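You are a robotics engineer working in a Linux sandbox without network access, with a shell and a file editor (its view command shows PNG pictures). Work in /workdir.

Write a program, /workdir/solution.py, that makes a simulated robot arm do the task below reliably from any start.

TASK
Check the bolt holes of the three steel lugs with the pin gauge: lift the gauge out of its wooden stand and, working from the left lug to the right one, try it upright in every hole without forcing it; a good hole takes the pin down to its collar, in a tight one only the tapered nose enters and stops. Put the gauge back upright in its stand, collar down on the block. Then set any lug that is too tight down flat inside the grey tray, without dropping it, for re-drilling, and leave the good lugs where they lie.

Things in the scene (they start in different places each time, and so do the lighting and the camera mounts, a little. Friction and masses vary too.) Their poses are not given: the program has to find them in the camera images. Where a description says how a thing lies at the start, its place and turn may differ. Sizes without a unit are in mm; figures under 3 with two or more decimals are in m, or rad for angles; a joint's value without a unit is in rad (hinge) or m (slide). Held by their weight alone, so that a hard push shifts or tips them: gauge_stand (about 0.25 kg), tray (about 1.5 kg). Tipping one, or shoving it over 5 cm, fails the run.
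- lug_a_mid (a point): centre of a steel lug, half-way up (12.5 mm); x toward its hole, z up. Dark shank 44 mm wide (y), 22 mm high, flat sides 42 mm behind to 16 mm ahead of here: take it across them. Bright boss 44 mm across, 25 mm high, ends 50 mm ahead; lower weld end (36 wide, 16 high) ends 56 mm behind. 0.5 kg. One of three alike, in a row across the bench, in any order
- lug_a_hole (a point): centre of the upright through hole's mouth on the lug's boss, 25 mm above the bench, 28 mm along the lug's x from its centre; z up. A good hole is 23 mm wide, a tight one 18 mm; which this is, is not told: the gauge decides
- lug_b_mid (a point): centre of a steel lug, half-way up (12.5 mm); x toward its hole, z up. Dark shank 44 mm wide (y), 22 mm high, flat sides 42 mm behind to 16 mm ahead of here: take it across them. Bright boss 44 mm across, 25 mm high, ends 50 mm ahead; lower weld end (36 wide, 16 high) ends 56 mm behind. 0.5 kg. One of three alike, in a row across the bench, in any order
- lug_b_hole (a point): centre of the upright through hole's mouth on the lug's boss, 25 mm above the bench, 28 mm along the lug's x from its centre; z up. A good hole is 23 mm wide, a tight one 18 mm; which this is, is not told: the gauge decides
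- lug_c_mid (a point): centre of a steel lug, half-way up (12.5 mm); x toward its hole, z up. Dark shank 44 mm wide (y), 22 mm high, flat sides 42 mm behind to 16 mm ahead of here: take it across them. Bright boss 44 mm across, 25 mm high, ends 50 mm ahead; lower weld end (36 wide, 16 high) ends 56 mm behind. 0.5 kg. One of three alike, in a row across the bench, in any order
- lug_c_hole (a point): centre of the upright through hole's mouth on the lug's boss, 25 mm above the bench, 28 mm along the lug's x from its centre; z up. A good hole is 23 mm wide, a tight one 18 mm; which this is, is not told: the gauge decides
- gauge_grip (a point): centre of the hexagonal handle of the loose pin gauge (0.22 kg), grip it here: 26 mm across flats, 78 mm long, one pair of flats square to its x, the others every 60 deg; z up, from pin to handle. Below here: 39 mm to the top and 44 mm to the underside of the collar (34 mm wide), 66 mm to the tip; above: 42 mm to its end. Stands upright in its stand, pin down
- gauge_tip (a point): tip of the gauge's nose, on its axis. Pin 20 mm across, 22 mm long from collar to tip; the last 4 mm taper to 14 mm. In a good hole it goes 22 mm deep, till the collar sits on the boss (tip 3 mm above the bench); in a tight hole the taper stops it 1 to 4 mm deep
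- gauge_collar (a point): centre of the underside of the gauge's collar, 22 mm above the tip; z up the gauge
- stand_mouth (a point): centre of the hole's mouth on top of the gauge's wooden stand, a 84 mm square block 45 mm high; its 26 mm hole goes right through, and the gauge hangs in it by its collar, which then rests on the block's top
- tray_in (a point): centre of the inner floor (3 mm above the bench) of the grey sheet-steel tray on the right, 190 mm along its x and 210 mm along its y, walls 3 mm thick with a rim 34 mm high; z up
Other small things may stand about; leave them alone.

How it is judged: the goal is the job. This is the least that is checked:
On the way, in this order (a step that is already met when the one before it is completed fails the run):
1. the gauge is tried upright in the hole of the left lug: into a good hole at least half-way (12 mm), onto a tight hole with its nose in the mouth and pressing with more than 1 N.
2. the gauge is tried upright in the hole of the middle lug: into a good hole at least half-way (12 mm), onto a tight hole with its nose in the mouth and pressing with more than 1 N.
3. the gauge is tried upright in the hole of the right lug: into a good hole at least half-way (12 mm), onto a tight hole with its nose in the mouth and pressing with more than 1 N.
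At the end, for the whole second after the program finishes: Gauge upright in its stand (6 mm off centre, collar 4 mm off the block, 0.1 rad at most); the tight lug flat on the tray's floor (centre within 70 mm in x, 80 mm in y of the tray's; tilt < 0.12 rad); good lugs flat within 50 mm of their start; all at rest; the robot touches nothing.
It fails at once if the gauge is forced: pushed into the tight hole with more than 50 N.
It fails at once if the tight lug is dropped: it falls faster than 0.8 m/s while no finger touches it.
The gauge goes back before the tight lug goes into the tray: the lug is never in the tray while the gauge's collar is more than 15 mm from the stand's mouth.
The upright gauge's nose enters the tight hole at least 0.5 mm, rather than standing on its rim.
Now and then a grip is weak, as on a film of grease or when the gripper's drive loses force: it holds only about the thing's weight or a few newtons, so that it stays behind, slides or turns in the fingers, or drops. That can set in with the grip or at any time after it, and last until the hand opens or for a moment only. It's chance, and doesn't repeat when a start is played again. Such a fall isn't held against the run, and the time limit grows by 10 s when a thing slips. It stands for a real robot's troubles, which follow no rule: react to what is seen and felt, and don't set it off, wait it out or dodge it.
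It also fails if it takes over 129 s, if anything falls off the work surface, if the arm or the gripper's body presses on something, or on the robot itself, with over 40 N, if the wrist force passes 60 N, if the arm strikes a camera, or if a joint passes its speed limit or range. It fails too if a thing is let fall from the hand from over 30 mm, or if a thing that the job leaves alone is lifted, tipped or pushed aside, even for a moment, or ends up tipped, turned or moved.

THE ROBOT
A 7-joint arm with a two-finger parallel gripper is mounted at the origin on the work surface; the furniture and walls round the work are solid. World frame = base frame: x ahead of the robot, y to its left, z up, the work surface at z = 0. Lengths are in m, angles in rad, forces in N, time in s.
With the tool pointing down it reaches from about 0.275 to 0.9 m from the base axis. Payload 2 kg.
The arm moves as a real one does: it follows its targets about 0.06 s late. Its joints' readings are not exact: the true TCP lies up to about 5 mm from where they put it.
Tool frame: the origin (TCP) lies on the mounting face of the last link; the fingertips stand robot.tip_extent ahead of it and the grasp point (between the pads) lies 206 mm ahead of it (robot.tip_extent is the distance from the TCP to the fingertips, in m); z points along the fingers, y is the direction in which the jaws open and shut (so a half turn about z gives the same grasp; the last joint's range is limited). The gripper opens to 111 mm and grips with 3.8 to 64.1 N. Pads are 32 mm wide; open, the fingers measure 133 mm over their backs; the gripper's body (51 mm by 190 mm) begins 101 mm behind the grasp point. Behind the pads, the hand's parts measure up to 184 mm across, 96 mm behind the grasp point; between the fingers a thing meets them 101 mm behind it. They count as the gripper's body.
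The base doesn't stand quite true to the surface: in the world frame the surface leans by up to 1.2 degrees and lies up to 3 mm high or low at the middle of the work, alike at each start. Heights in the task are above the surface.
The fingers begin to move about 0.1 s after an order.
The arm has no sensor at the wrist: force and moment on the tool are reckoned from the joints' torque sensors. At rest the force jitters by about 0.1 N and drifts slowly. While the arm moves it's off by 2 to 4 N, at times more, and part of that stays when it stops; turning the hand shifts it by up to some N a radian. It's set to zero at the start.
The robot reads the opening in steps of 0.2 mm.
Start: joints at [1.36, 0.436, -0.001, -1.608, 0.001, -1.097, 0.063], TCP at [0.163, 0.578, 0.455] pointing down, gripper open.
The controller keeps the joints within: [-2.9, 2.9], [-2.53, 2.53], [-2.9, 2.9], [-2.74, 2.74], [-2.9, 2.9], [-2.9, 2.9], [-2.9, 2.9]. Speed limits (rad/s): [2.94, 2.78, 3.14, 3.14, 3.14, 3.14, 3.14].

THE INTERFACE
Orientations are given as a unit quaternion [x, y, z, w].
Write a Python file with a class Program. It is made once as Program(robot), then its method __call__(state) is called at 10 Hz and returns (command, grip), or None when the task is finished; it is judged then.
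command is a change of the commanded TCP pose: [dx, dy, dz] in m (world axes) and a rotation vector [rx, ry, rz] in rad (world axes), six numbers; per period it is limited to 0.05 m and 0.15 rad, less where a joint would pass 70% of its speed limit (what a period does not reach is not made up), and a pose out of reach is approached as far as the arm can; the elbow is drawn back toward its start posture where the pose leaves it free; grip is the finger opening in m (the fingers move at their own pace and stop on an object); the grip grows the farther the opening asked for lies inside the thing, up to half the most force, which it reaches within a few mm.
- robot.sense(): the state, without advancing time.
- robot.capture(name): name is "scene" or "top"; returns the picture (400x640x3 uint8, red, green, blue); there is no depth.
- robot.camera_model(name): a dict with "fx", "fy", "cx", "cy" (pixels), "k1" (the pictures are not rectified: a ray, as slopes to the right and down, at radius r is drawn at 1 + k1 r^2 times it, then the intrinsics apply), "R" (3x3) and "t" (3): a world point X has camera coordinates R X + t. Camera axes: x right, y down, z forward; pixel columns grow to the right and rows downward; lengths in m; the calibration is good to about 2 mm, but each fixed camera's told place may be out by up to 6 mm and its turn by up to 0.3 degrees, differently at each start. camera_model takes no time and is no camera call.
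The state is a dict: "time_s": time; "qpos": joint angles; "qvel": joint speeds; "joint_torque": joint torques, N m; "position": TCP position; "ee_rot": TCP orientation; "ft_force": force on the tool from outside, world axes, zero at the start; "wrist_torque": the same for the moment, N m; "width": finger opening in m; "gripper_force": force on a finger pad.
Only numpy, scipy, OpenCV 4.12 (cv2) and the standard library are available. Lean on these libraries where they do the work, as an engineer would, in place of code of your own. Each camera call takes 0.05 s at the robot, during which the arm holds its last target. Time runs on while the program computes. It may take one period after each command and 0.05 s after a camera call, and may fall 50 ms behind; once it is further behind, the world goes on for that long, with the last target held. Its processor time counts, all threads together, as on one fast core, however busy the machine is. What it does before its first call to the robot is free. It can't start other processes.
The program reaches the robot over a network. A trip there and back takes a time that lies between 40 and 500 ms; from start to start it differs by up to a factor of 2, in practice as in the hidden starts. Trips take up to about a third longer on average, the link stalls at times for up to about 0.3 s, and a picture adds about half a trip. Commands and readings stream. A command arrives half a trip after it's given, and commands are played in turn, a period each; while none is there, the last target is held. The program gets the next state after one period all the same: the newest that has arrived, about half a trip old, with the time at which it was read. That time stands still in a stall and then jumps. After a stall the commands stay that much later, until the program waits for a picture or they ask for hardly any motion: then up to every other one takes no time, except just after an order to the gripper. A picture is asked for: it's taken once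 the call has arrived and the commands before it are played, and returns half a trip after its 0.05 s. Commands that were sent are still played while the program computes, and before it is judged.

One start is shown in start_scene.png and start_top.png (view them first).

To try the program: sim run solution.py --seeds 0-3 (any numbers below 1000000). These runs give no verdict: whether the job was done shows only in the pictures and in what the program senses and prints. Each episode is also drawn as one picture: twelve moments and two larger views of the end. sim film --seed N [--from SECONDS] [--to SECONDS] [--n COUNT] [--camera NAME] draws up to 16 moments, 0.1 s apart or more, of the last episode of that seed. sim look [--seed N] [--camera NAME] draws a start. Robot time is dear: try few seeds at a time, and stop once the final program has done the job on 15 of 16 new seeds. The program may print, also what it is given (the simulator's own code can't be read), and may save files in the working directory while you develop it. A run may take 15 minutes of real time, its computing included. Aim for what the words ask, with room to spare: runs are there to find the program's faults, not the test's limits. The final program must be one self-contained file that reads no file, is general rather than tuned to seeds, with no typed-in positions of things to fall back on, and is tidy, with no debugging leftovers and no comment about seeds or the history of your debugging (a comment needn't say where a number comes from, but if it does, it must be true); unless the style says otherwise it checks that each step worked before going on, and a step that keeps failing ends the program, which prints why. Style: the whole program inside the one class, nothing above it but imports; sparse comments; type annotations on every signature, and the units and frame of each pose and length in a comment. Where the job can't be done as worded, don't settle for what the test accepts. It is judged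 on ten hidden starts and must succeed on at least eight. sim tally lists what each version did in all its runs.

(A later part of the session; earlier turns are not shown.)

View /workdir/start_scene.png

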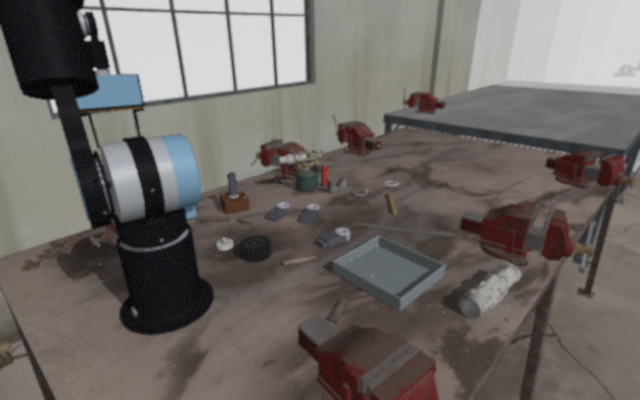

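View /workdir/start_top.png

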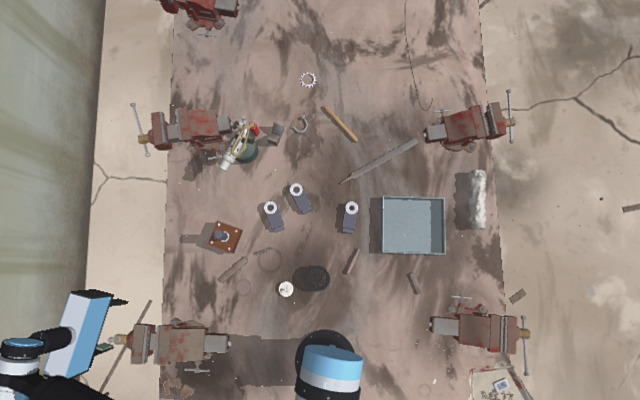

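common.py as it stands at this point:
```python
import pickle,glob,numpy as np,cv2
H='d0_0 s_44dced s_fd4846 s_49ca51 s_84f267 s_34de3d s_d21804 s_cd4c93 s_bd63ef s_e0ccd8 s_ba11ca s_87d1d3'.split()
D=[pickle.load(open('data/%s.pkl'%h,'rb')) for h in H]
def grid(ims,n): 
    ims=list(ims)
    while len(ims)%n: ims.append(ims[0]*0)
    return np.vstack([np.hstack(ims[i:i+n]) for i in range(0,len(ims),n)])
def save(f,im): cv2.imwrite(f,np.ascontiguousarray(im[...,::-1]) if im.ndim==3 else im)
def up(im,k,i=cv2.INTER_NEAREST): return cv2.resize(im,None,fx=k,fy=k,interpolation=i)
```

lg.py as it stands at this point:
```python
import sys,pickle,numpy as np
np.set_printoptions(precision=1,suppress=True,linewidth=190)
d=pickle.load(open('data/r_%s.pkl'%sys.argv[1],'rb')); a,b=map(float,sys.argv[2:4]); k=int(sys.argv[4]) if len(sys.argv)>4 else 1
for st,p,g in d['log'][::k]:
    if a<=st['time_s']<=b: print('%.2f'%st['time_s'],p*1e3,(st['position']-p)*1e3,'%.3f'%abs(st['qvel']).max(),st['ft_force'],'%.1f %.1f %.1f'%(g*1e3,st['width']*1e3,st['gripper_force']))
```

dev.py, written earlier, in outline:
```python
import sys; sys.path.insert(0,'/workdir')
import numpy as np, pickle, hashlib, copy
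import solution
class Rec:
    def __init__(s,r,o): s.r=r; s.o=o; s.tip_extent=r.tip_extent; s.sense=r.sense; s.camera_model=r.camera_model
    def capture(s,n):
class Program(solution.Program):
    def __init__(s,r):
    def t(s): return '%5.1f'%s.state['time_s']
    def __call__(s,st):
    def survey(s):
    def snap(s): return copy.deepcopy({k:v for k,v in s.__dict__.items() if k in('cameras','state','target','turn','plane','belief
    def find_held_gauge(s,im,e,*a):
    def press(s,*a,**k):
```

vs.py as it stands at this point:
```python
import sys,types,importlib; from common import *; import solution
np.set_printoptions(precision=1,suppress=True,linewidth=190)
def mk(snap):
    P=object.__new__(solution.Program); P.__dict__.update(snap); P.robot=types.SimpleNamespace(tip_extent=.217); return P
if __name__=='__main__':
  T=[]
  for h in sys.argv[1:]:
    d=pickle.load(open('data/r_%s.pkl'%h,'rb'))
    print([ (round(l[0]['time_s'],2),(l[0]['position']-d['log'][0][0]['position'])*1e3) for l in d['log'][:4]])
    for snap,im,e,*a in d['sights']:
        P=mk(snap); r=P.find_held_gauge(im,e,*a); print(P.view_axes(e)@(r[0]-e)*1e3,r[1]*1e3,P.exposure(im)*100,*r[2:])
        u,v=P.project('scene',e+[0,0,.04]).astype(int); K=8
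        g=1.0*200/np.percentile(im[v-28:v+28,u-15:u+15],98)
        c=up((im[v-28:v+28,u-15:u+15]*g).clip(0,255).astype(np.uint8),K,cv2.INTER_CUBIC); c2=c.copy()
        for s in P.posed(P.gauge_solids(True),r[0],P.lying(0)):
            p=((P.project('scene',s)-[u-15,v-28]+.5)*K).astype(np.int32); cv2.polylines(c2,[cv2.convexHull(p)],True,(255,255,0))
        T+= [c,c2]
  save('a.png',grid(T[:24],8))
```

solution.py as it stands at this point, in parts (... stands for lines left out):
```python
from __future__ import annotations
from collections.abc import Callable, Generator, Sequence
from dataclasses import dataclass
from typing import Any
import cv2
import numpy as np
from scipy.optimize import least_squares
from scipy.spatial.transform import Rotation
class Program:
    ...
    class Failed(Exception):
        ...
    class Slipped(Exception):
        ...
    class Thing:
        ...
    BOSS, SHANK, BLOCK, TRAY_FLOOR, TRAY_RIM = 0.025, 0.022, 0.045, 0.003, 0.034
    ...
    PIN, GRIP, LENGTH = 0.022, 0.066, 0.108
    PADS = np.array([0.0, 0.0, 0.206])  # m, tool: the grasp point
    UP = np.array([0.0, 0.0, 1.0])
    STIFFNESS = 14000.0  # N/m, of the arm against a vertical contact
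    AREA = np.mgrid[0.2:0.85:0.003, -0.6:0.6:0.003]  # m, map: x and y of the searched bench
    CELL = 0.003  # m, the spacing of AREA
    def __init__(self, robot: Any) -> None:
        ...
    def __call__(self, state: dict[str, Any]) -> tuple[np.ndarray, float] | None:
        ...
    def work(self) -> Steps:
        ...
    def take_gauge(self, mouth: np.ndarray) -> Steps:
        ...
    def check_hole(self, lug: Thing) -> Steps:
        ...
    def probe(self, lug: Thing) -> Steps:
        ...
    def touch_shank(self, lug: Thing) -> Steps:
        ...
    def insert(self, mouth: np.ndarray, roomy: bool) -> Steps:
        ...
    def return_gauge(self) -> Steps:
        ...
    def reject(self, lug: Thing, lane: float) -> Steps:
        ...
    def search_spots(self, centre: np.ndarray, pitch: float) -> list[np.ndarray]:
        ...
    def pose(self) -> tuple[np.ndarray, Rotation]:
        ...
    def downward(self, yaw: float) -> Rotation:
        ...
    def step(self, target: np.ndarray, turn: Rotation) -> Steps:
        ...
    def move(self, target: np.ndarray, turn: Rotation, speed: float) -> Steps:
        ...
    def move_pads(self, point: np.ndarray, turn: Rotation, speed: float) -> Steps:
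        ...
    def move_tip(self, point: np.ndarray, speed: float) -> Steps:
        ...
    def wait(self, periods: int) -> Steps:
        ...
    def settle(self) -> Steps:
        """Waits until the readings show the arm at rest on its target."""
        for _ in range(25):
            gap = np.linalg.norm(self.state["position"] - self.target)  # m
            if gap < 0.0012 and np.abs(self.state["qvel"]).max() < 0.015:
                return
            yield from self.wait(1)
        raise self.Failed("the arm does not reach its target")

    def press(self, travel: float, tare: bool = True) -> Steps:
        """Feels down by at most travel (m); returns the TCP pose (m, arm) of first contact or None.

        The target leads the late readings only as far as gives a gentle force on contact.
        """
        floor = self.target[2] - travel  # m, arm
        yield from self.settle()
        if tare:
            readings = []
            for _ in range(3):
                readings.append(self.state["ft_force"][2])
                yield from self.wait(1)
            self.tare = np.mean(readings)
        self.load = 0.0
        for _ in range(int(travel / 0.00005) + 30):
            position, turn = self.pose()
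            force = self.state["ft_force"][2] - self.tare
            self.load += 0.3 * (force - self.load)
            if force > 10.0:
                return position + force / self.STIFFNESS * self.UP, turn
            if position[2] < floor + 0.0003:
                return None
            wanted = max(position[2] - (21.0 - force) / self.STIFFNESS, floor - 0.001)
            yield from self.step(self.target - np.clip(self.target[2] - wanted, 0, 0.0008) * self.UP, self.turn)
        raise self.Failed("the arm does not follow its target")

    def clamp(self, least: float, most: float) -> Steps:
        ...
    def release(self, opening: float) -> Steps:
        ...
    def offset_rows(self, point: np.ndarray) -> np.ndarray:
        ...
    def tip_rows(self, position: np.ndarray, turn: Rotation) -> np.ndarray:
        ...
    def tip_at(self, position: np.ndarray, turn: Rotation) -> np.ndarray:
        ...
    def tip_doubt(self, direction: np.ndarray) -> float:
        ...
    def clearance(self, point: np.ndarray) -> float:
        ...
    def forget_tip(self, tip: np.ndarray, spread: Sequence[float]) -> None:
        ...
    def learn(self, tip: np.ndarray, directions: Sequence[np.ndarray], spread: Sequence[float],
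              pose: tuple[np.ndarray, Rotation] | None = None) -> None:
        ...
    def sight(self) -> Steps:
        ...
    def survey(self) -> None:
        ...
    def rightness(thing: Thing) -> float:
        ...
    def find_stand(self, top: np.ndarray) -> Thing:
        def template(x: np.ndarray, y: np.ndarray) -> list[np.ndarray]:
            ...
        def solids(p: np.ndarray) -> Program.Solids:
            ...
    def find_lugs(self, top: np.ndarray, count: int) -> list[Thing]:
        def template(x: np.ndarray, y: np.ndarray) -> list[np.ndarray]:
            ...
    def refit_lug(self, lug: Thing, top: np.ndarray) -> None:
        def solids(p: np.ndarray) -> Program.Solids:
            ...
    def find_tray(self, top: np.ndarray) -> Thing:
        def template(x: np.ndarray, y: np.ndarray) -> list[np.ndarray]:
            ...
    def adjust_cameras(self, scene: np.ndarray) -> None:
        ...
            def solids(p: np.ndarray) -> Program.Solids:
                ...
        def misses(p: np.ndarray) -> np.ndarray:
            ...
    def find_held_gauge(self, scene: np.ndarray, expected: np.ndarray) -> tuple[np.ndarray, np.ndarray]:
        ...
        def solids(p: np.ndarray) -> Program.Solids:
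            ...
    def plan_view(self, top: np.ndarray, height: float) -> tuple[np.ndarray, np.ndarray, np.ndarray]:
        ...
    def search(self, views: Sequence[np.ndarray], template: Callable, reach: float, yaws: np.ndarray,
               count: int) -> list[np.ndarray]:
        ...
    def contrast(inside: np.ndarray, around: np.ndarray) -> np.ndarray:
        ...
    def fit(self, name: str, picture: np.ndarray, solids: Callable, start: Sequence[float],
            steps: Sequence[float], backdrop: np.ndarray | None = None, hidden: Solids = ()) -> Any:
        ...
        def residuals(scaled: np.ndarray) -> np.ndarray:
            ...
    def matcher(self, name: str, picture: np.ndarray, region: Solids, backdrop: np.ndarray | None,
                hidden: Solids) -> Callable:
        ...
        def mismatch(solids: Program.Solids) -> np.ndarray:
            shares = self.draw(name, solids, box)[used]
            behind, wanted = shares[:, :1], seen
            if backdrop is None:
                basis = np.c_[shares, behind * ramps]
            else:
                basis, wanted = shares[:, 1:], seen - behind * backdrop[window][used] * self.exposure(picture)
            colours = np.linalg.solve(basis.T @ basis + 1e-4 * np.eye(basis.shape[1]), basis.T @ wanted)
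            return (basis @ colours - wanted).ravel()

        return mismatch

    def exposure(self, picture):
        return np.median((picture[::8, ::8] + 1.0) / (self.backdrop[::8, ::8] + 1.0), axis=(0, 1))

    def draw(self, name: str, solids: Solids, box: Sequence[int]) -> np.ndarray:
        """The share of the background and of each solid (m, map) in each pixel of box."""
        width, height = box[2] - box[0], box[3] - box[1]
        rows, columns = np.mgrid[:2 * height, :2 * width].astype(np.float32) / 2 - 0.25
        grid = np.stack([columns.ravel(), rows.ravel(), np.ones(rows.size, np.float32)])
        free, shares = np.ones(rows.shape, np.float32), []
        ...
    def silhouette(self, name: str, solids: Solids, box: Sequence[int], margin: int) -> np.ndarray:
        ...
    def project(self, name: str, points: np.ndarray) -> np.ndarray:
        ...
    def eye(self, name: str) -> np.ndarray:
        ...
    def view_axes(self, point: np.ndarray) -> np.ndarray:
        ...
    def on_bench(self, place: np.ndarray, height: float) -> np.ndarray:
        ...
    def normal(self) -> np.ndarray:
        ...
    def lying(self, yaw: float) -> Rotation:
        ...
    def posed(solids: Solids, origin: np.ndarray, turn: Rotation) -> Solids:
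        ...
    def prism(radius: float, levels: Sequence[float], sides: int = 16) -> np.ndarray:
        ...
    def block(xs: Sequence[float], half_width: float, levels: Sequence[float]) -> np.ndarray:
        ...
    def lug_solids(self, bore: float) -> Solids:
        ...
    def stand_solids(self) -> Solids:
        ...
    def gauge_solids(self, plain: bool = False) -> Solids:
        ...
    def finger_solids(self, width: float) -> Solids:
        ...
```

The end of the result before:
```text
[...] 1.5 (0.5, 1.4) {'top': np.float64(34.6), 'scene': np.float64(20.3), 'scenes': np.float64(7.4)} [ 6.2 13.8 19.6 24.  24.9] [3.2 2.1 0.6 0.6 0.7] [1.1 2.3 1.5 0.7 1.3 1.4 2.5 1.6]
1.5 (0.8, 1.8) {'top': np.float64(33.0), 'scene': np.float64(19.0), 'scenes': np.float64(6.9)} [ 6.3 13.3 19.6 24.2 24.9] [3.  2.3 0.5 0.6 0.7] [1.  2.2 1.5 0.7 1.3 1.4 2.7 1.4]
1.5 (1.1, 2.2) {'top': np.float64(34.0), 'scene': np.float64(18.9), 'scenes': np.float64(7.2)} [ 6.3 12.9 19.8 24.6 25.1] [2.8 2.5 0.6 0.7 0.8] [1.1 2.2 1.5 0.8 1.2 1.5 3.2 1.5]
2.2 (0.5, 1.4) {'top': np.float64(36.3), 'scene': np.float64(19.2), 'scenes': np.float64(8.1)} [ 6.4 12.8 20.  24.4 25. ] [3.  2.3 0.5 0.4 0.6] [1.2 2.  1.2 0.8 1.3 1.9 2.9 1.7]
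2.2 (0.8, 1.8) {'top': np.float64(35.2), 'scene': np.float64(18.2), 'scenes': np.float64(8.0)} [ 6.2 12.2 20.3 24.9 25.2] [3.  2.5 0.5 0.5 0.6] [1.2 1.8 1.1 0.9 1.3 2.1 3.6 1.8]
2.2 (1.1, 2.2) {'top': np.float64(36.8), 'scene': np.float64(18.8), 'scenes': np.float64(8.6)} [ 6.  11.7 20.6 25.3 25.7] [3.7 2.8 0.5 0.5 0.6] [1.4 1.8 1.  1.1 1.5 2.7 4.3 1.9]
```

```bash
cd /workdir; python3 - <<'E'
s=open('solution.py').read()
s=s.replace('''    def exposure(self, picture):
        return np.median((picture[::8, ::8] + 1.0) / (self.backdrop[::8, ::8] + 1.0), axis=(0, 1))

''','').replace(" * self.exposure(picture)","")
s=s.replace('''        for _ in range(25):
            gap = np.linalg.norm(self.state["position"] - self.target)  # m
            if gap < 0.0012 and np.abs(self.state["qvel"]).max() < 0.015:
                return
            yield from self.wait(1)
''','''        near = 0
        for _ in range(25):
            near += np.linalg.norm(self.state["position"] - self.target) < 0.001
            if near == 2:
                return
            yield from self.wait(1)
''').replace("(21.0 - force)","(28.0 - force)")
open('solution.py','w').write(s)
E
sed -i 's/,P.exposure(im)\*100//' vs.py
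cat > tr.py <<'E'
import sys,types; from common import *; import solution
from scipy.optimize import least_squares
np.set_printoptions(precision=1,suppress=True,linewidth=190)
class R:
    tip_extent=.217
    def __init__(s,d): s.d=d
    def camera_model(s,n): return s.d[n][0]
    def capture(s,n): return s.d[n][1][0]
    def sense(s): return dict(position=np.zeros(3),ee_rot=[1,0,0,0],width=.1)
if __name__=='__main__':
  A=[]
  for x in D:
    P=solution.Program(R(x)); P.survey(); im=x['scene'][1][0]; row=[]
    for t,sh,reg in [(P.stand,P.stand_solids()+[s-[0,0,.022] for s in P.gauge_solids()[1:]],[-4,-3])]+[(l,P.lug_solids(l.bore),[-2]) for l in P.lugs]:
        ax=P.view_axes(t.point); f=lambda p:P.posed(sh,t.point+p@ax*1e-3,P.lying(t.yaw)); o=[]
        for region in (f(np.zeros(2)),[f(np.zeros(2))[i] for i in reg]):
            m=P.matcher('scene',im,region,None,()); o+=list(least_squares(lambda p:m(f(p-20)),[20,20],diff_step=.004,loss='soft_l1',f_scale=6).x-20)
        row.append(o)
    A.append(row); print(np.array(row).T.ravel())
  A=np.array(A); print(A.mean(0),A.std(0))
E
OMP_NUM_THREADS=1 python3 tr.py; sim run dev.py --seeds 0-3
```

```text
[-0.2  0.5 -0.4  0.1 -0.2  0.9  0.4 -0.2 -1.1 -0.2 -0.7 -0.2  0.6  0.6  0.7 -0.2]
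[-0.6  1.1  0.1  0.   1.6 -0.2 -0.   0.1 -0.  -1.1 -0.2 -0.   0.4  0.7  0.4  0.2]
[-0.1  0.7 -0.7 -0.2  0.6  0.4 -0.2  0.4 -1.6 -1.1 -1.2 -0.9  0.   1.1  0.7  0.8]
[-0.   0.5  0.  -0.5  0.8  0.2  0.   0.4  0.4  0.   0.1 -0.7  1.3 -0.5 -0.3  0.2]
[-0.7  0.2  0.5  0.2  0.7  0.5 -0.1  0.4 -0.6  1.6  0.   0.1  0.2  0.9 -0.3  0.4]
[-0.6  0.4 -0.1  0.4  0.6  0.4  0.2  0.2 -1.2  0.  -0.2 -0.3 -0.4 -0.7 -0.5  0.3]
[-0.1  0.2  0.1 -0.4  0.2  0.6 -0.3  0.2 -0.7 -1.1 -0.4 -0.2  2.3  0.7 -0.3  0.3]
[-0.1  0.2  0.  -0.4  0.5  0.1 -0.4  0.1  0.1  0.1  0.  -0.2  1.  -0.5 -0.1  0.4]
[-0.1  0.2 -0.3  0.1  0.4 -0.  -0.1  0.  -0.  -0.4 -0.5 -0.3  0.8 -0.5  0.   0.1]
[-0.2  0.1 -0.3  0.1  0.4  1.   0.2  0.3 -0.7 -0.5 -0.2  0.1  1.9  0.9  0.6  0.6]
[-0.4 -0.2  1.2 -0.2  0.6  0.3  0.5  0.  -0.3 -0.2 -0.2 -0.4  0.6 -0.4  0.6  0.1]
[ 0.   0.1 -0.3  0.1 -0.  -0.2  0.4 -0.1  0.7 -0.7 -0.1 -0.2  3.5  0.8  0.9  0.2]
[[-0.3  0.5 -0.4  1. ]
 [ 0.3  0.3 -0.3  0.3]
 [-0.   0.  -0.3  0.2]
 [-0.1  0.2 -0.3  0.3]] [[0.3 0.4 0.7 1. ]
 [0.3 0.4 0.7 0.7]
 [0.5 0.3 0.4 0.5]
 [0.3 0.2 0.3 0.2]]
seed 0: ran (85.58 s, 0.78 s of it while the program computed)
  peaks (forces smoothed over 0.04 s; joint_speed as a share of its limit): {'wrist_N': 26.7, 'joint_speed': 0.23}
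  printed:
    id 27b7be
    plane [-0.   5.3 16.5] stand [435.4 301.   48. ] bores [24.7 19.3 24. ]
      5.9 clamp True 28.6 32.0
      7.7 sight miss [1.3 2.2] sd [0.7 1.1] doubt [3.9 0.9]
      9.8 sight miss [0.2 0.2] sd [0.5 0.8] doubt [0.9 0.9]
     17.5 contact tip z 5.7 b [-0.7  0.9 -0. ] h [  0.2   0.  271.7] lat [2.3 2.3]
     19.6 sight miss [-0.  2.] sd [0.5 0.8] doubt [0.4 0.4]
    Lug 1 from the left: good
     21.5 sight miss [0.3 0.6] sd [0.7 0.7] doubt [0.6 0.6]
     25.8 contact tip z 23.8 b [-0.7  0.4  0.3] h [  1.7   0.  273.8] lat [3.3 3. ]
     29.7 contact tip z 22.8 b [-0.7  0.4  0.3] h [  1.7   0.  273.8] lat [2.2 2.7]
      the nose stops 2.0 mm deep
     32.1 sight miss [-0.3  1.7] sd [0.6 0.7] doubt [0.4 0.3]
    Lug 2 from the left: tight
     34.6 sight miss [-0.2  1.5] sd [0.5 0.7] doubt [0.9 0.8]
     43.1 contact tip z 2.2 b [-0.7  0.   0.4] h [  2.7   0.  274.3] lat [2.6 4. ]
     45.1 sight miss [0.  0.7] sd [0.5 0.7] doubt [0.4 0.4]
    Lug 3 from the left: good
     48.8 sight miss [0.7 2. ] sd [0.6 1.1] doubt [0.4 0.4]
     56.1 contact tip z 23.1 b [-0.7  0.   0.4] h [  2.8   0.  274.2] lat [2.2 3.6]
     70.5 clamp True 43.8 32.0
     81.9 contact tip z -51.1 b [-0.7  0.   0.4] h [  2.8   0.  274.2] lat [3.  3.3]
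    Done
seed 1: ran (73.3 s, 0.9 s of it while the program computed)
  peaks (forces smoothed over 0.04 s; joint_speed as a share of its limit): {'wrist_N': 18.4, 'joint_speed': 0.33}
  printed:
    id 44dced
    plane [-0.1  2.9 18.1] stand [546.9 320.1  49.1] bores [25.8 23.6 19.1]
      5.6 clamp True 28.8 32.0
      7.3 sight miss [-2.1  2.2] sd [0.7 1.5] doubt [3.2 1.1]
      8.9 sight miss [0.3 1.3] sd [0.7 0.9] doubt [0.9 0.8]
     15.2 contact tip z 4.4 b [ 0.5 -2.6 -0.1] h [  0.2  -0.1 271.6] lat [1.4 2. ]
     17.1 sight miss [-0.6  1.7] sd [0.7 1. ] doubt [0.5 0.4]
    Lug 1 from the left: good
     19.5 sight miss [0.1 2.2] sd [0.5 0.8] doubt [1.  0.9]
     25.8 contact tip z 4.4 b [ 0.6 -3.8  0. ] h [  1.3  -0.1 272.4] lat [1.5 1.2]
     27.7 sight miss [-0.1  1.4] sd [0.5 0.9] doubt [0.5 0.4]
    Lug 2 from the left: good
     29.6 sight miss [-0.4  1. ] sd [0.5 0.8] doubt [0.6 0.6]
     33.2 contact tip z 23.1 b [ 0.6 -4.6  0.1] h [  2.1  -0.1 273. ] lat [3.4 2.3]
     36.9 contact tip z 22.1 b [ 0.6 -4.6  0.1] h [  2.1  -0.1 273. ] lat [2.9 2.1]
      the nose stops 2.0 mm deep
     38.9 sight miss [-0.4  0.5] sd [0.6 0.8] doubt [0.4 0.4]
    Lug 3 from the left: tight
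     42.6 sight miss [-1.  1.] sd [0.7 1.4] doubt [0.4 0.4]
     49.1 contact tip z 23.5 b [ 0.6 -4.8  0.1] h [  2.1  -0.1 273. ] lat [2.4 1.9]
     62.3 clamp True 43.8 32.0
     69.9 contact tip z -47.0 b [ 0.6 -4.8  0.1] h [  2.1  -0.1 273. ] lat [3.  3.6]
    Done
seed 2: ran (91.59 s, 0.88 s of it while the program computed)
  peaks (forces smoothed over 0.04 s; joint_speed as a share of its limit): {'wrist_N': 19.01, 'joint_speed': 0.25}
  printed:
    id fd4846
    plane [-0.2 10.4 14.4] stand [542.1 329.1  48.1] bores [22.9 18.2 22.2]
      6.4 clamp True 28.8 32.0
      8.3 sight miss [-4.2  4.8] sd [0.9 1.6] doubt [3.7 0.9]
     10.5 sight miss [-0.9  2.2] sd [0.7 1. ] doubt [1.1 0.9]
     18.4 contact tip z 4.9 b [ 2.3 -4.8 -0.2] h [  0.4  -0.2 271. ] lat [1.8 2.2]
     20.7 sight miss [-0.5  2.4] sd [0.7 1. ] doubt [0.6 0.4]
    Lug 1 from the left: good
     22.6 sight miss [1.2 1.8] sd [0.5 0.8] doubt [0.7 0.7]
     27.1 contact tip z 23.8 b [ 2.3 -5.4 -0. ] h [  1.7  -0.2 272.3] lat [3.  4.2]
     31.7 contact tip z 22.0 b [ 2.3 -5.4 -0. ] h [  1.7  -0.2 272.3] lat [3.1 2.4]
      the nose stops 1.2 mm deep
     36.6 contact tip z 22.5 b [ 2.3 -5.4 -0. ] h [  1.7  -0.2 272.3] lat [3.5 2.1]
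      the nose stops 2.4 mm deep
     38.8 sight miss [-0.2  1.5] sd [0.5 0.8] doubt [0.4 0.4]
    Lug 2 from the left: tight
     40.8 sight miss [0.1 0.9] sd [0.7 0.9] doubt [0.6 0.7]
     48.7 contact tip z 3.9 b [ 2.3 -5.4 -0. ] h [  1.5  -0.2 272.2] lat [2.4 2.2]
     50.9 sight miss [-0.2  1.8] sd [0.8 0.9] doubt [0.4 0.4]
    Lug 3 from the left: good
     54.2 sight miss [1.7 2.7] sd [0.9 1.3] doubt [0.6 0.4]
     62.8 contact tip z 24.2 b [ 2.2 -5.4 -0. ] h [  1.9  -0.2 272.2] lat [2.8 2.8]
     77.7 clamp True 44.0 31.8
     87.9 contact tip z -45.9 b [ 2.2 -5.4 -0. ] h [  1.9  -0.2 272.2] lat [3.3 3.3]
    Done
seed 3: ran (91.86 s, 0.82 s of it while the program computed)
  peaks (forces smoothed over 0.04 s; joint_speed as a share of its limit): {'wrist_N': 22.24, 'joint_speed': 0.28}
  printed:
    id 49ca51
    plane [-0.1 12.6 11.4] stand [522.  341.2  47.9] bores [25.6 24.7 19. ]
      6.2 clamp True 28.8 32.0
      8.2 sight miss [-1.5  1.6] sd [0.9 1.5] doubt [4.2 0.7]
     10.7 sight miss [-1.1  2.3] sd [0.5 0.8] doubt [1.2 1.1]
     19.1 contact tip z 4.2 b [ 1.8 -1.4 -0.2] h [  0.6  -0.1 270.9] lat [3.9 2.8]
     21.3 sight miss [-0.6  1.5] sd [0.5 0.8] doubt [0.5 0.4]
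    Lug 1 from the left: good
     23.1 sight miss [0.1 0.6] sd [0.5 0.8] doubt [0.5 0.6]
     31.4 contact tip z 3.6 b [ 1.7 -1.6 -0. ] h [  1.7  -0.1 271.7] lat [2.7 2.2]
     33.5 sight miss [-0.7  1.3] sd [0.5 0.8] doubt [0.4 0.4]
    Lug 2 from the left: good
     35.4 sight miss [-0.6  1.7] sd [0.5 0.8] doubt [0.6 0.6]
     39.0 contact tip z 24.6 b [ 1.7 -1.8 -0. ] h [  2.6  -0.1 271.8] lat [2.9 3. ]
     43.3 contact tip z 22.5 b [ 1.7 -1.8 -0. ] h [  2.6  -0.1 271.8] lat [2.8 2.4]
      the nose stops 1.0 mm deep
     48.4 contact tip z 22.4 b [ 1.7 -1.8  0. ] h [  2.8  -0.1 272. ] lat [3.8 2.3]
      the nose stops 2.6 mm deep
     50.4 sight miss [-0.4  3.6] sd [0.5 0.9] doubt [0.4 0.4]
    Lug 3 from the left: tight
     54.0 sight miss [-1.2 -0. ] sd [0.9 1.5] doubt [0.6 0.5]
     62.0 contact tip z 24.4 b [ 1.7 -1.9 -0. ] h [  3.   -0.1 272. ] lat [2.6 2.1]
     78.2 clamp True 44.2 31.7
     88.2 contact tip z -47.2 b [ 1.7 -1.9 -0. ] h [  3.   -0.1 272. ] lat [2.4 5. ]
    Done
seed 0 drawn, picture: /workdir/pics/film_21_0.png
seed 1 drawn, picture: /workdir/pics/film_21_1.png
seed 2 drawn, picture: /workdir/pics/film_21_2.png
seed 3 drawn, picture: /workdir/pics/film_21_3.png
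4 run
```

View /workdir/pics/film_21_2.png

```bash
cd /workdir; python3 lg.py fd4846 5 8.5 2; python3 lg.py fd4846 24 28 1; python3 vs.py fd4846 27b7be >/dev/null
```

View /workdir/a.png

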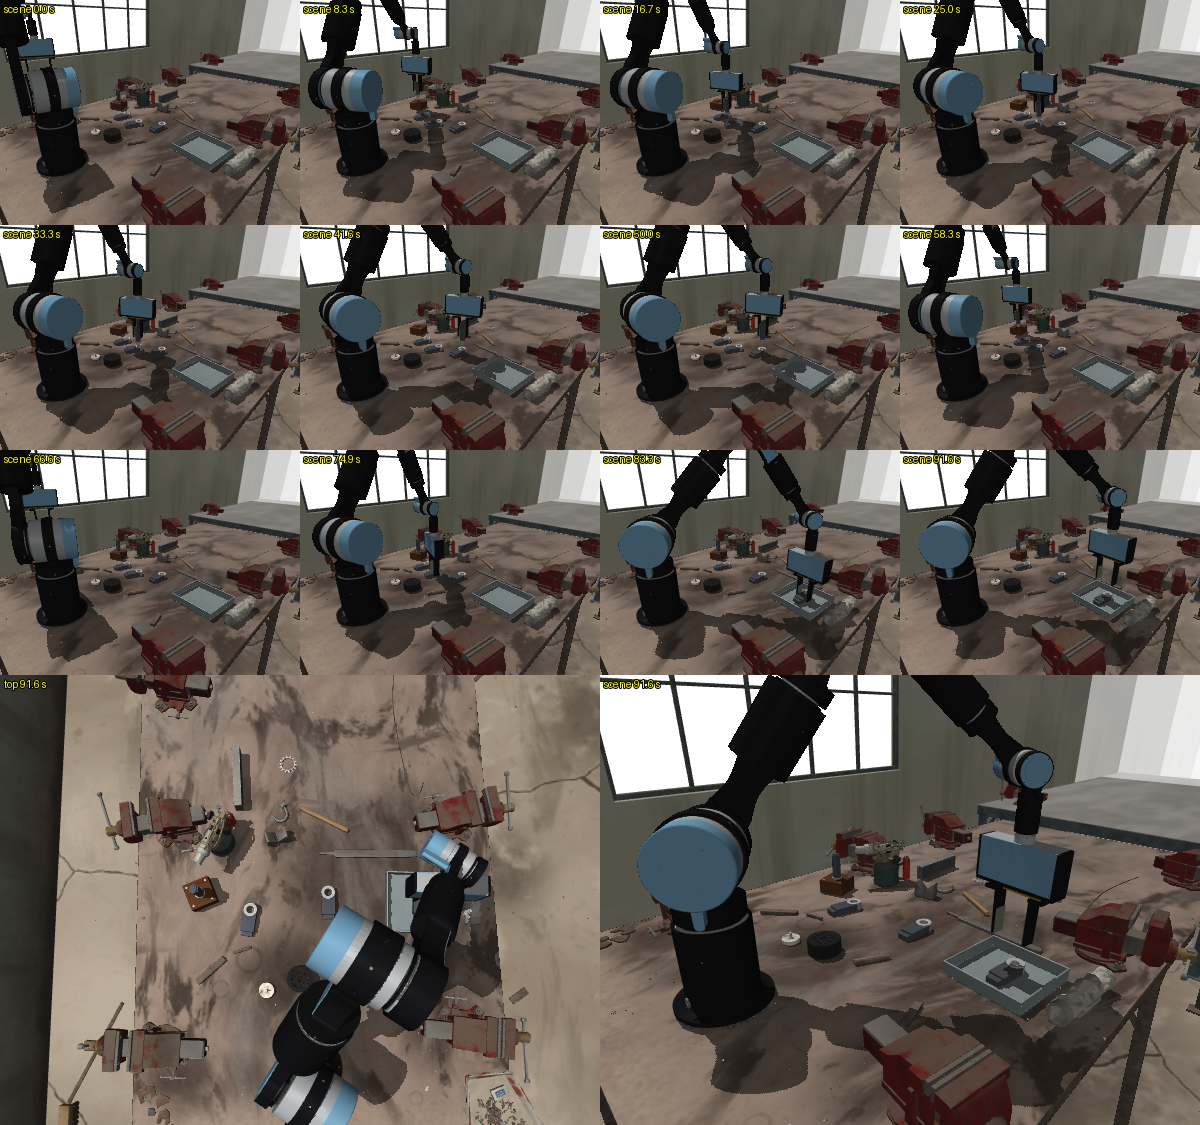

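```text
5.08 [539.5 325.5 298.1] [-0.1 -0.3  2.4] 0.088 [-0.2 -1.8 -1.2] 65.0 65.0 0.0
5.31 [539.5 325.5 298.1] [ 0.1  0.  -0.2] 0.047 [-1.8 -1.7  0.5] 13.0 65.0 0.0
5.48 [539.5 325.5 298.1] [ 0.1 -0.   0.4] 0.039 [-2.4 -1.5  0.8] 13.0 65.0 0.0
5.71 [539.5 325.5 298.1] [ 0.  -0.1  0.5] 0.036 [-2.3 -1.9  1.3] 13.0 65.0 0.0
5.91 [539.5 325.5 298.1] [ 0.  -0.1  0.4] 0.033 [-2.2 -1.7  1.5] 13.0 63.0 0.0
6.10 [539.5 325.5 298.1] [ 0.  -0.2  0.4] 0.032 [-1.6 -1.2  1. ] 13.0 28.8 32.0
6.32 [539.5 325.5 298.1] [ 0.  -0.2  0.4] 0.029 [-1.  -2.2  0.4] 13.0 28.8 32.0
6.46 [539.5 325.5 305. ] [ 0.  -0.1 -6.5] 0.028 [-1.5 -2.   0.2] 13.0 28.8 32.0
6.72 [539.5 325.5 321.6] [ -0.   -0.1 -23.1] 0.025 [-1.3 -1.9 -0.1] 13.0 28.8 32.0
6.89 [539.5 325.5 338.2] [ -0.   -0.1 -39.7] 0.023 [-1.  -1.9 -0.2] 13.0 28.8 32.0
7.11 [539.5 325.5 345.1] [ -0.6  -0.4 -42.6] 0.116 [-2.3 -2.1 -3.4] 13.0 28.8 32.0
7.32 [539.5 325.5 345.1] [ -0.1  -0.2 -24.6] 0.174 [-2.3 -1.7 -3.3] 13.0 28.8 32.0
8.22 [539.5 325.5 345.1] [ 0.1 -0.1  0.5] 0.001 [-1.5 -2.1 -3.3] 13.0 28.8 32.0
8.41 [535.3 313.1 344.5] [ 4.2 12.3  1.1] 0.001 [-1.1 -1.9 -2.9] 13.0 28.8 32.0
24.07 [465.   33.5 297.9] [-0.  -0.2 -0.2] 0.002 [-1.1 -0.6 -1.9] 13.0 28.8 32.0
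24.18 [465.   33.5 297.9] [-0.  -0.2 -0.1] 0.004 [-0.3 -0.2 -1.9] 13.0 28.8 32.0
24.32 [465.   33.5 297.1] [-0.  -0.2  1. ] 0.004 [-0.6 -1.3 -2.1] 13.0 28.8 32.0
24.36 [465.   33.5 296.3] [-0.  -0.2  1.8] 0.003 [-0.3 -1.3 -1.8] 13.0 28.8 32.0
24.46 [465.   33.5 296.3] [-0.  -0.2  2. ] 0.001 [-0.3 -1.4 -1.9] 13.0 28.8 32.0
24.60 [465.   33.5 296.3] [-0.  -0.2  2. ] 0.000 [-0.5 -1.6 -1.9] 13.0 28.8 32.0
24.72 [465.   33.5 296.3] [-0.  -0.2  2. ] 0.001 [-0.4 -1.6 -1.9] 13.0 28.8 32.0
24.82 [465.   33.5 296.3] [-0.  -0.2  2. ] 0.001 [-0.6 -1.7 -1.8] 13.0 28.8 32.0
24.89 [465.   33.5 296.3] [ 0.  -0.1  2. ] 0.020 [ 0.2 -2.4 -1.9] 13.0 28.8 32.0
24.97 [465.   33.5 296.2] [ 0.3 -0.1  2. ] 0.023 [-0.3 -2.4 -2. ] 13.0 28.8 32.0
25.06 [465.   33.5 295.6] [ 0.3 -0.1  2.1] 0.013 [-0.7 -1.9 -3.4] 13.0 28.8 32.0
25.22 [465.   33.5 294.9] [ 0.1 -0.1  2.1] 0.003 [-0.4 -1.6 -3.7] 13.0 28.8 32.0
25.32 [465.   33.5 294.8] [ 0.1 -0.1  2.1] 0.001 [-0.8 -1.6 -4.3] 13.0 28.8 32.0
25.42 [465.   33.5 294.7] [ 0.1 -0.1  2.1] 0.001 [-0.9 -1.6 -3.9] 13.0 28.8 32.0
25.48 [465.   33.5 294.7] [ 0.1 -0.1  2.1] 0.001 [-1.5 -1.6 -3.4] 13.0 28.8 32.0
25.61 [465.   33.5 294.7] [ 0.  -0.   2.1] 0.002 [-1.3 -1.8 -3.1] 13.0 28.8 32.0
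25.72 [465.   33.5 294.2] [ 0.1 -0.   2.1] 0.016 [-1.1 -2.2 -3.9] 13.0 28.8 32.0
25.82 [465.   33.5 293.5] [ 0.  -0.   2.1] 0.015 [-0.  -1.7 -3.1] 13.0 28.8 32.0
25.92 [465.   33.5 293. ] [-0. -0.  2.] 0.004 [ 0.1 -2.4 -2.4] 13.0 28.8 32.0
25.98 [465.   33.5 293. ] [-0. -0.  2.] 0.001 [ 0.  -1.9 -2.2] 13.0 28.8 32.0
26.08 [465.   33.5 293. ] [-0. -0.  2.] 0.001 [ 0.1 -2.3 -2. ] 13.0 28.8 32.0
26.22 [465.   33.5 293. ] [-0. -0.  2.] 0.005 [ 0.  -2.2 -2.1] 13.0 28.8 32.0
26.31 [465.   33.5 292.8] [ 0.1 -0.   2.1] 0.014 [-0.8 -2.8 -3.5] 13.0 28.8 32.0
26.37 [465.   33.5 292.6] [0.1 0.  2.1] 0.015 [-1.4 -2.6 -3.1] 13.0 28.8 32.0
26.37 [465.   33.5 292.6] [0.1 0.  2.1] 0.015 [-1.4 -2.6 -3.1] 13.0 28.8 32.0
26.59 [465.   33.5 292.1] [ 0.2 -0.   1.5] 0.001 [-1.8 -3.5  4.3] 13.0 28.8 32.0
26.72 [465.   33.5 292.1] [ 0.2 -0.   1.5] 0.001 [-2.  -3.9  4.2] 13.0 28.8 32.0
26.78 [465.   33.5 292.1] [ 0.2 -0.   1.5] 0.002 [-2.  -3.9  4.2] 13.0 28.8 32.0
26.88 [465.   33.5 292.1] [0.2 0.  1.5] 0.001 [-2.5 -4.3  5. ] 13.0 28.8 32.0
26.96 [465.   33.5 292.1] [ 0.2 -0.   1.5] 0.003 [-2.7 -3.7  6. ] 13.0 28.8 32.0
27.12 [465.   33.5 293.5] [ 0.2 -0.   0. ] 0.006 [-3.3 -3.5  8.4] 13.0 28.8 32.0
27.18 [465.   33.5 296.6] [ 0.3 -0.  -3.3] 0.003 [-3.1 -3.1 10.9] 13.0 28.8 32.0
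27.28 [465.   33.5 299.8] [ 0.3  0.  -6.5] 0.001 [-2.9 -3.1 11. ] 13.0 28.8 32.0
27.40 [465.   33.5 301.1] [ 0.3  0.  -7.8] 0.000 [-3.  -3.3 11.2] 13.0 28.8 32.0
27.51 [463.2  34.3 301.2] [ 2.1 -0.8 -7.9] 0.004 [-3.4 -3.1 11.3] 13.0 28.8 32.0
27.60 [458.1  36.5 301.4] [ 7.2 -3.  -8.1] 0.001 [-2.9 -3.5 11.3] 13.0 28.8 32.0
27.70 [450.8  39.7 301.6] [14.4 -6.2 -7.8] 0.051 [-0.4 -2.1 -0.2] 13.0 28.8 32.0
27.78 [442.6  43.2 301.9] [21.8 -9.8 -6.2] 0.101 [-1.1 -2.1 -2.4] 13.0 28.8 32.0
27.91 [435.3  46.4 302.1] [ 29.3 -13.2  -2.1] 0.050 [-1.1 -2.  -2.2] 13.0 28.8 32.0
27.99 [430.2  48.6 302.3] [ 34.6 -15.2  -0.6] 0.025 [-0.7 -1.4 -3.2] 13.0 28.8 32.0
```

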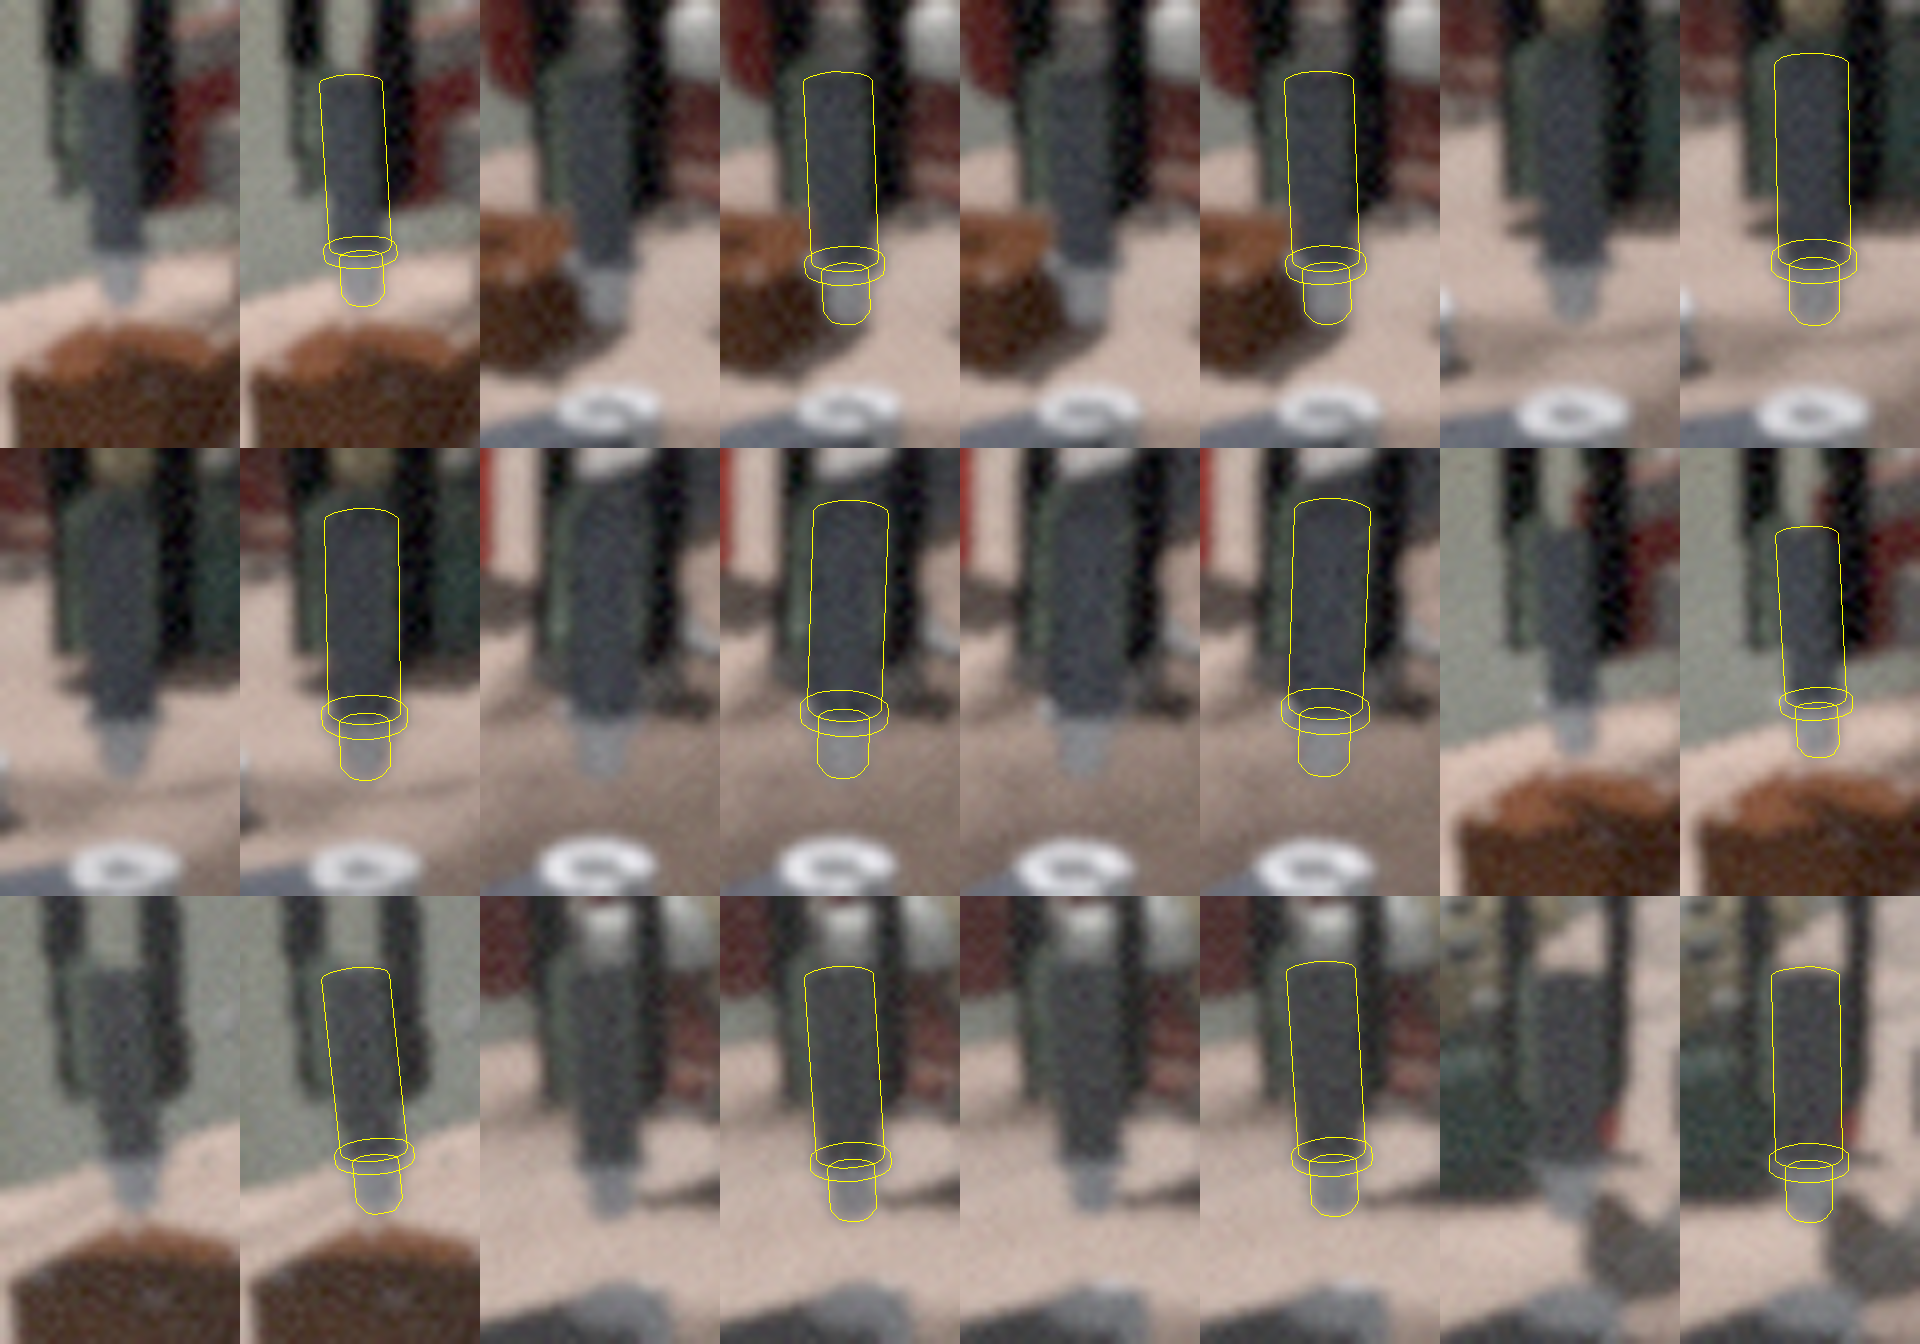

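```bash
cd /workdir; cat > exp2.py <<'E'
import sys; sys.path.insert(0,'/workdir')
import dev, numpy as np
class Program(dev.Program):
    def work(s):
        s.survey(); grip=s.stand.point+.044*s.UP; yaw=s.gauge_yaw%(np.pi/3); s.opening=.05
        yield from s.move_pads(grip+.08*s.UP,s.downward(yaw),.4)
        for dy,dz in ((0,0),(15,0),(30,0),(45,0),(45,-15),(30,-15),(15,-15),(0,-15),(0,-26),(30,-26),(30,20),(0,20)):
            yield from s.move_pads(grip+dz*1e-3*s.UP,s.downward(yaw+np.radians(dy)),.15); yield from s.settle()
            print(dy,dz,end=' '); yield from s.clamp(.023,.033); s.held_width=0; s.opening=.05; yield from s.wait(5)
E
sim run exp2.py --seeds 4
cat > tb.py <<'E'
from vs import *
from scipy.optimize import least_squares
A=[]
for h in '27b7be 44dced fd4846 49ca51'.split():
    d=pickle.load(open('data/r_%s.pkl'%h,'rb'))
    for snap,im,e in d['sights']:
        P=mk(snap); r,_=P.find_held_gauge(im,e); pos,turn=P.pose()
        hand=P.posed(P.finger_solids(P.state['width']),pos-P.offset_rows(e)@P.belief[:9],turn)
        def f(p):
            p=p*1e-3
            return P.posed([np.vstack([P.prism(.007+p[4],(p[0],)),P.prism(.01+p[4],(.004+p[0],.022)),]),P.prism(.017+p[5],(.022+p[1],.027+p[1])),P.prism(.0143+p[3],(.027+p[1],.106+p[2]))],r,P.lying(0))
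        m=P.matcher('scene',im,f(np.zeros(6)),P.backdrop,hand)
        A.append(least_squares(lambda p:np.r_[m(f(p-20)),(p-20)*3],[20]*6,diff_step=.004,loss='soft_l1',f_scale=6).x-20)
print('tip collar top r_handle r_pin r_collar',np.median(A,0),np.std(A,0))
E
python3 tb.py
```

```text
seed 4: ran (32.01 s, 0.8 s of it while the program computed)
  peaks (forces smoothed over 0.04 s; joint_speed as a share of its limit): {'wrist_N': 16.98, 'joint_speed': 0.27}
  printed:
    id 84f267
    plane [-0.1  4.7 12.7] stand [523.2 363.3  47.8] bores [24.8 18.9 23.5]
    0 0   6.0 clamp True 28.8 32.0
    15 0   8.0 clamp True 28.0 31.9
    30 0   9.9 clamp True 25.8 31.9
    45 0  11.9 clamp True 27.8 31.8
    45 -15  14.4 clamp True 27.6 32.0
    30 -15  16.3 clamp True 25.8 32.0
    15 -15  18.1 clamp True 27.6 32.0
    0 -15  20.0 clamp True 28.8 32.0
    0 -26  22.4 clamp True 28.8 64.5
    30 -26  24.8 clamp True 25.8 104.0
    30 20  27.5 clamp True 26.2 31.3
    0 20  29.8 clamp True 28.8 32.0
seed 4 drawn, picture: /workdir/pics/film_22_4.png
1 run
tip collar top r_handle r_pin r_collar [-0.4  0.2 -0.  -0.5 -0.1 -0.5] [1.  0.6 1.1 0.8 1.  1.6]
```

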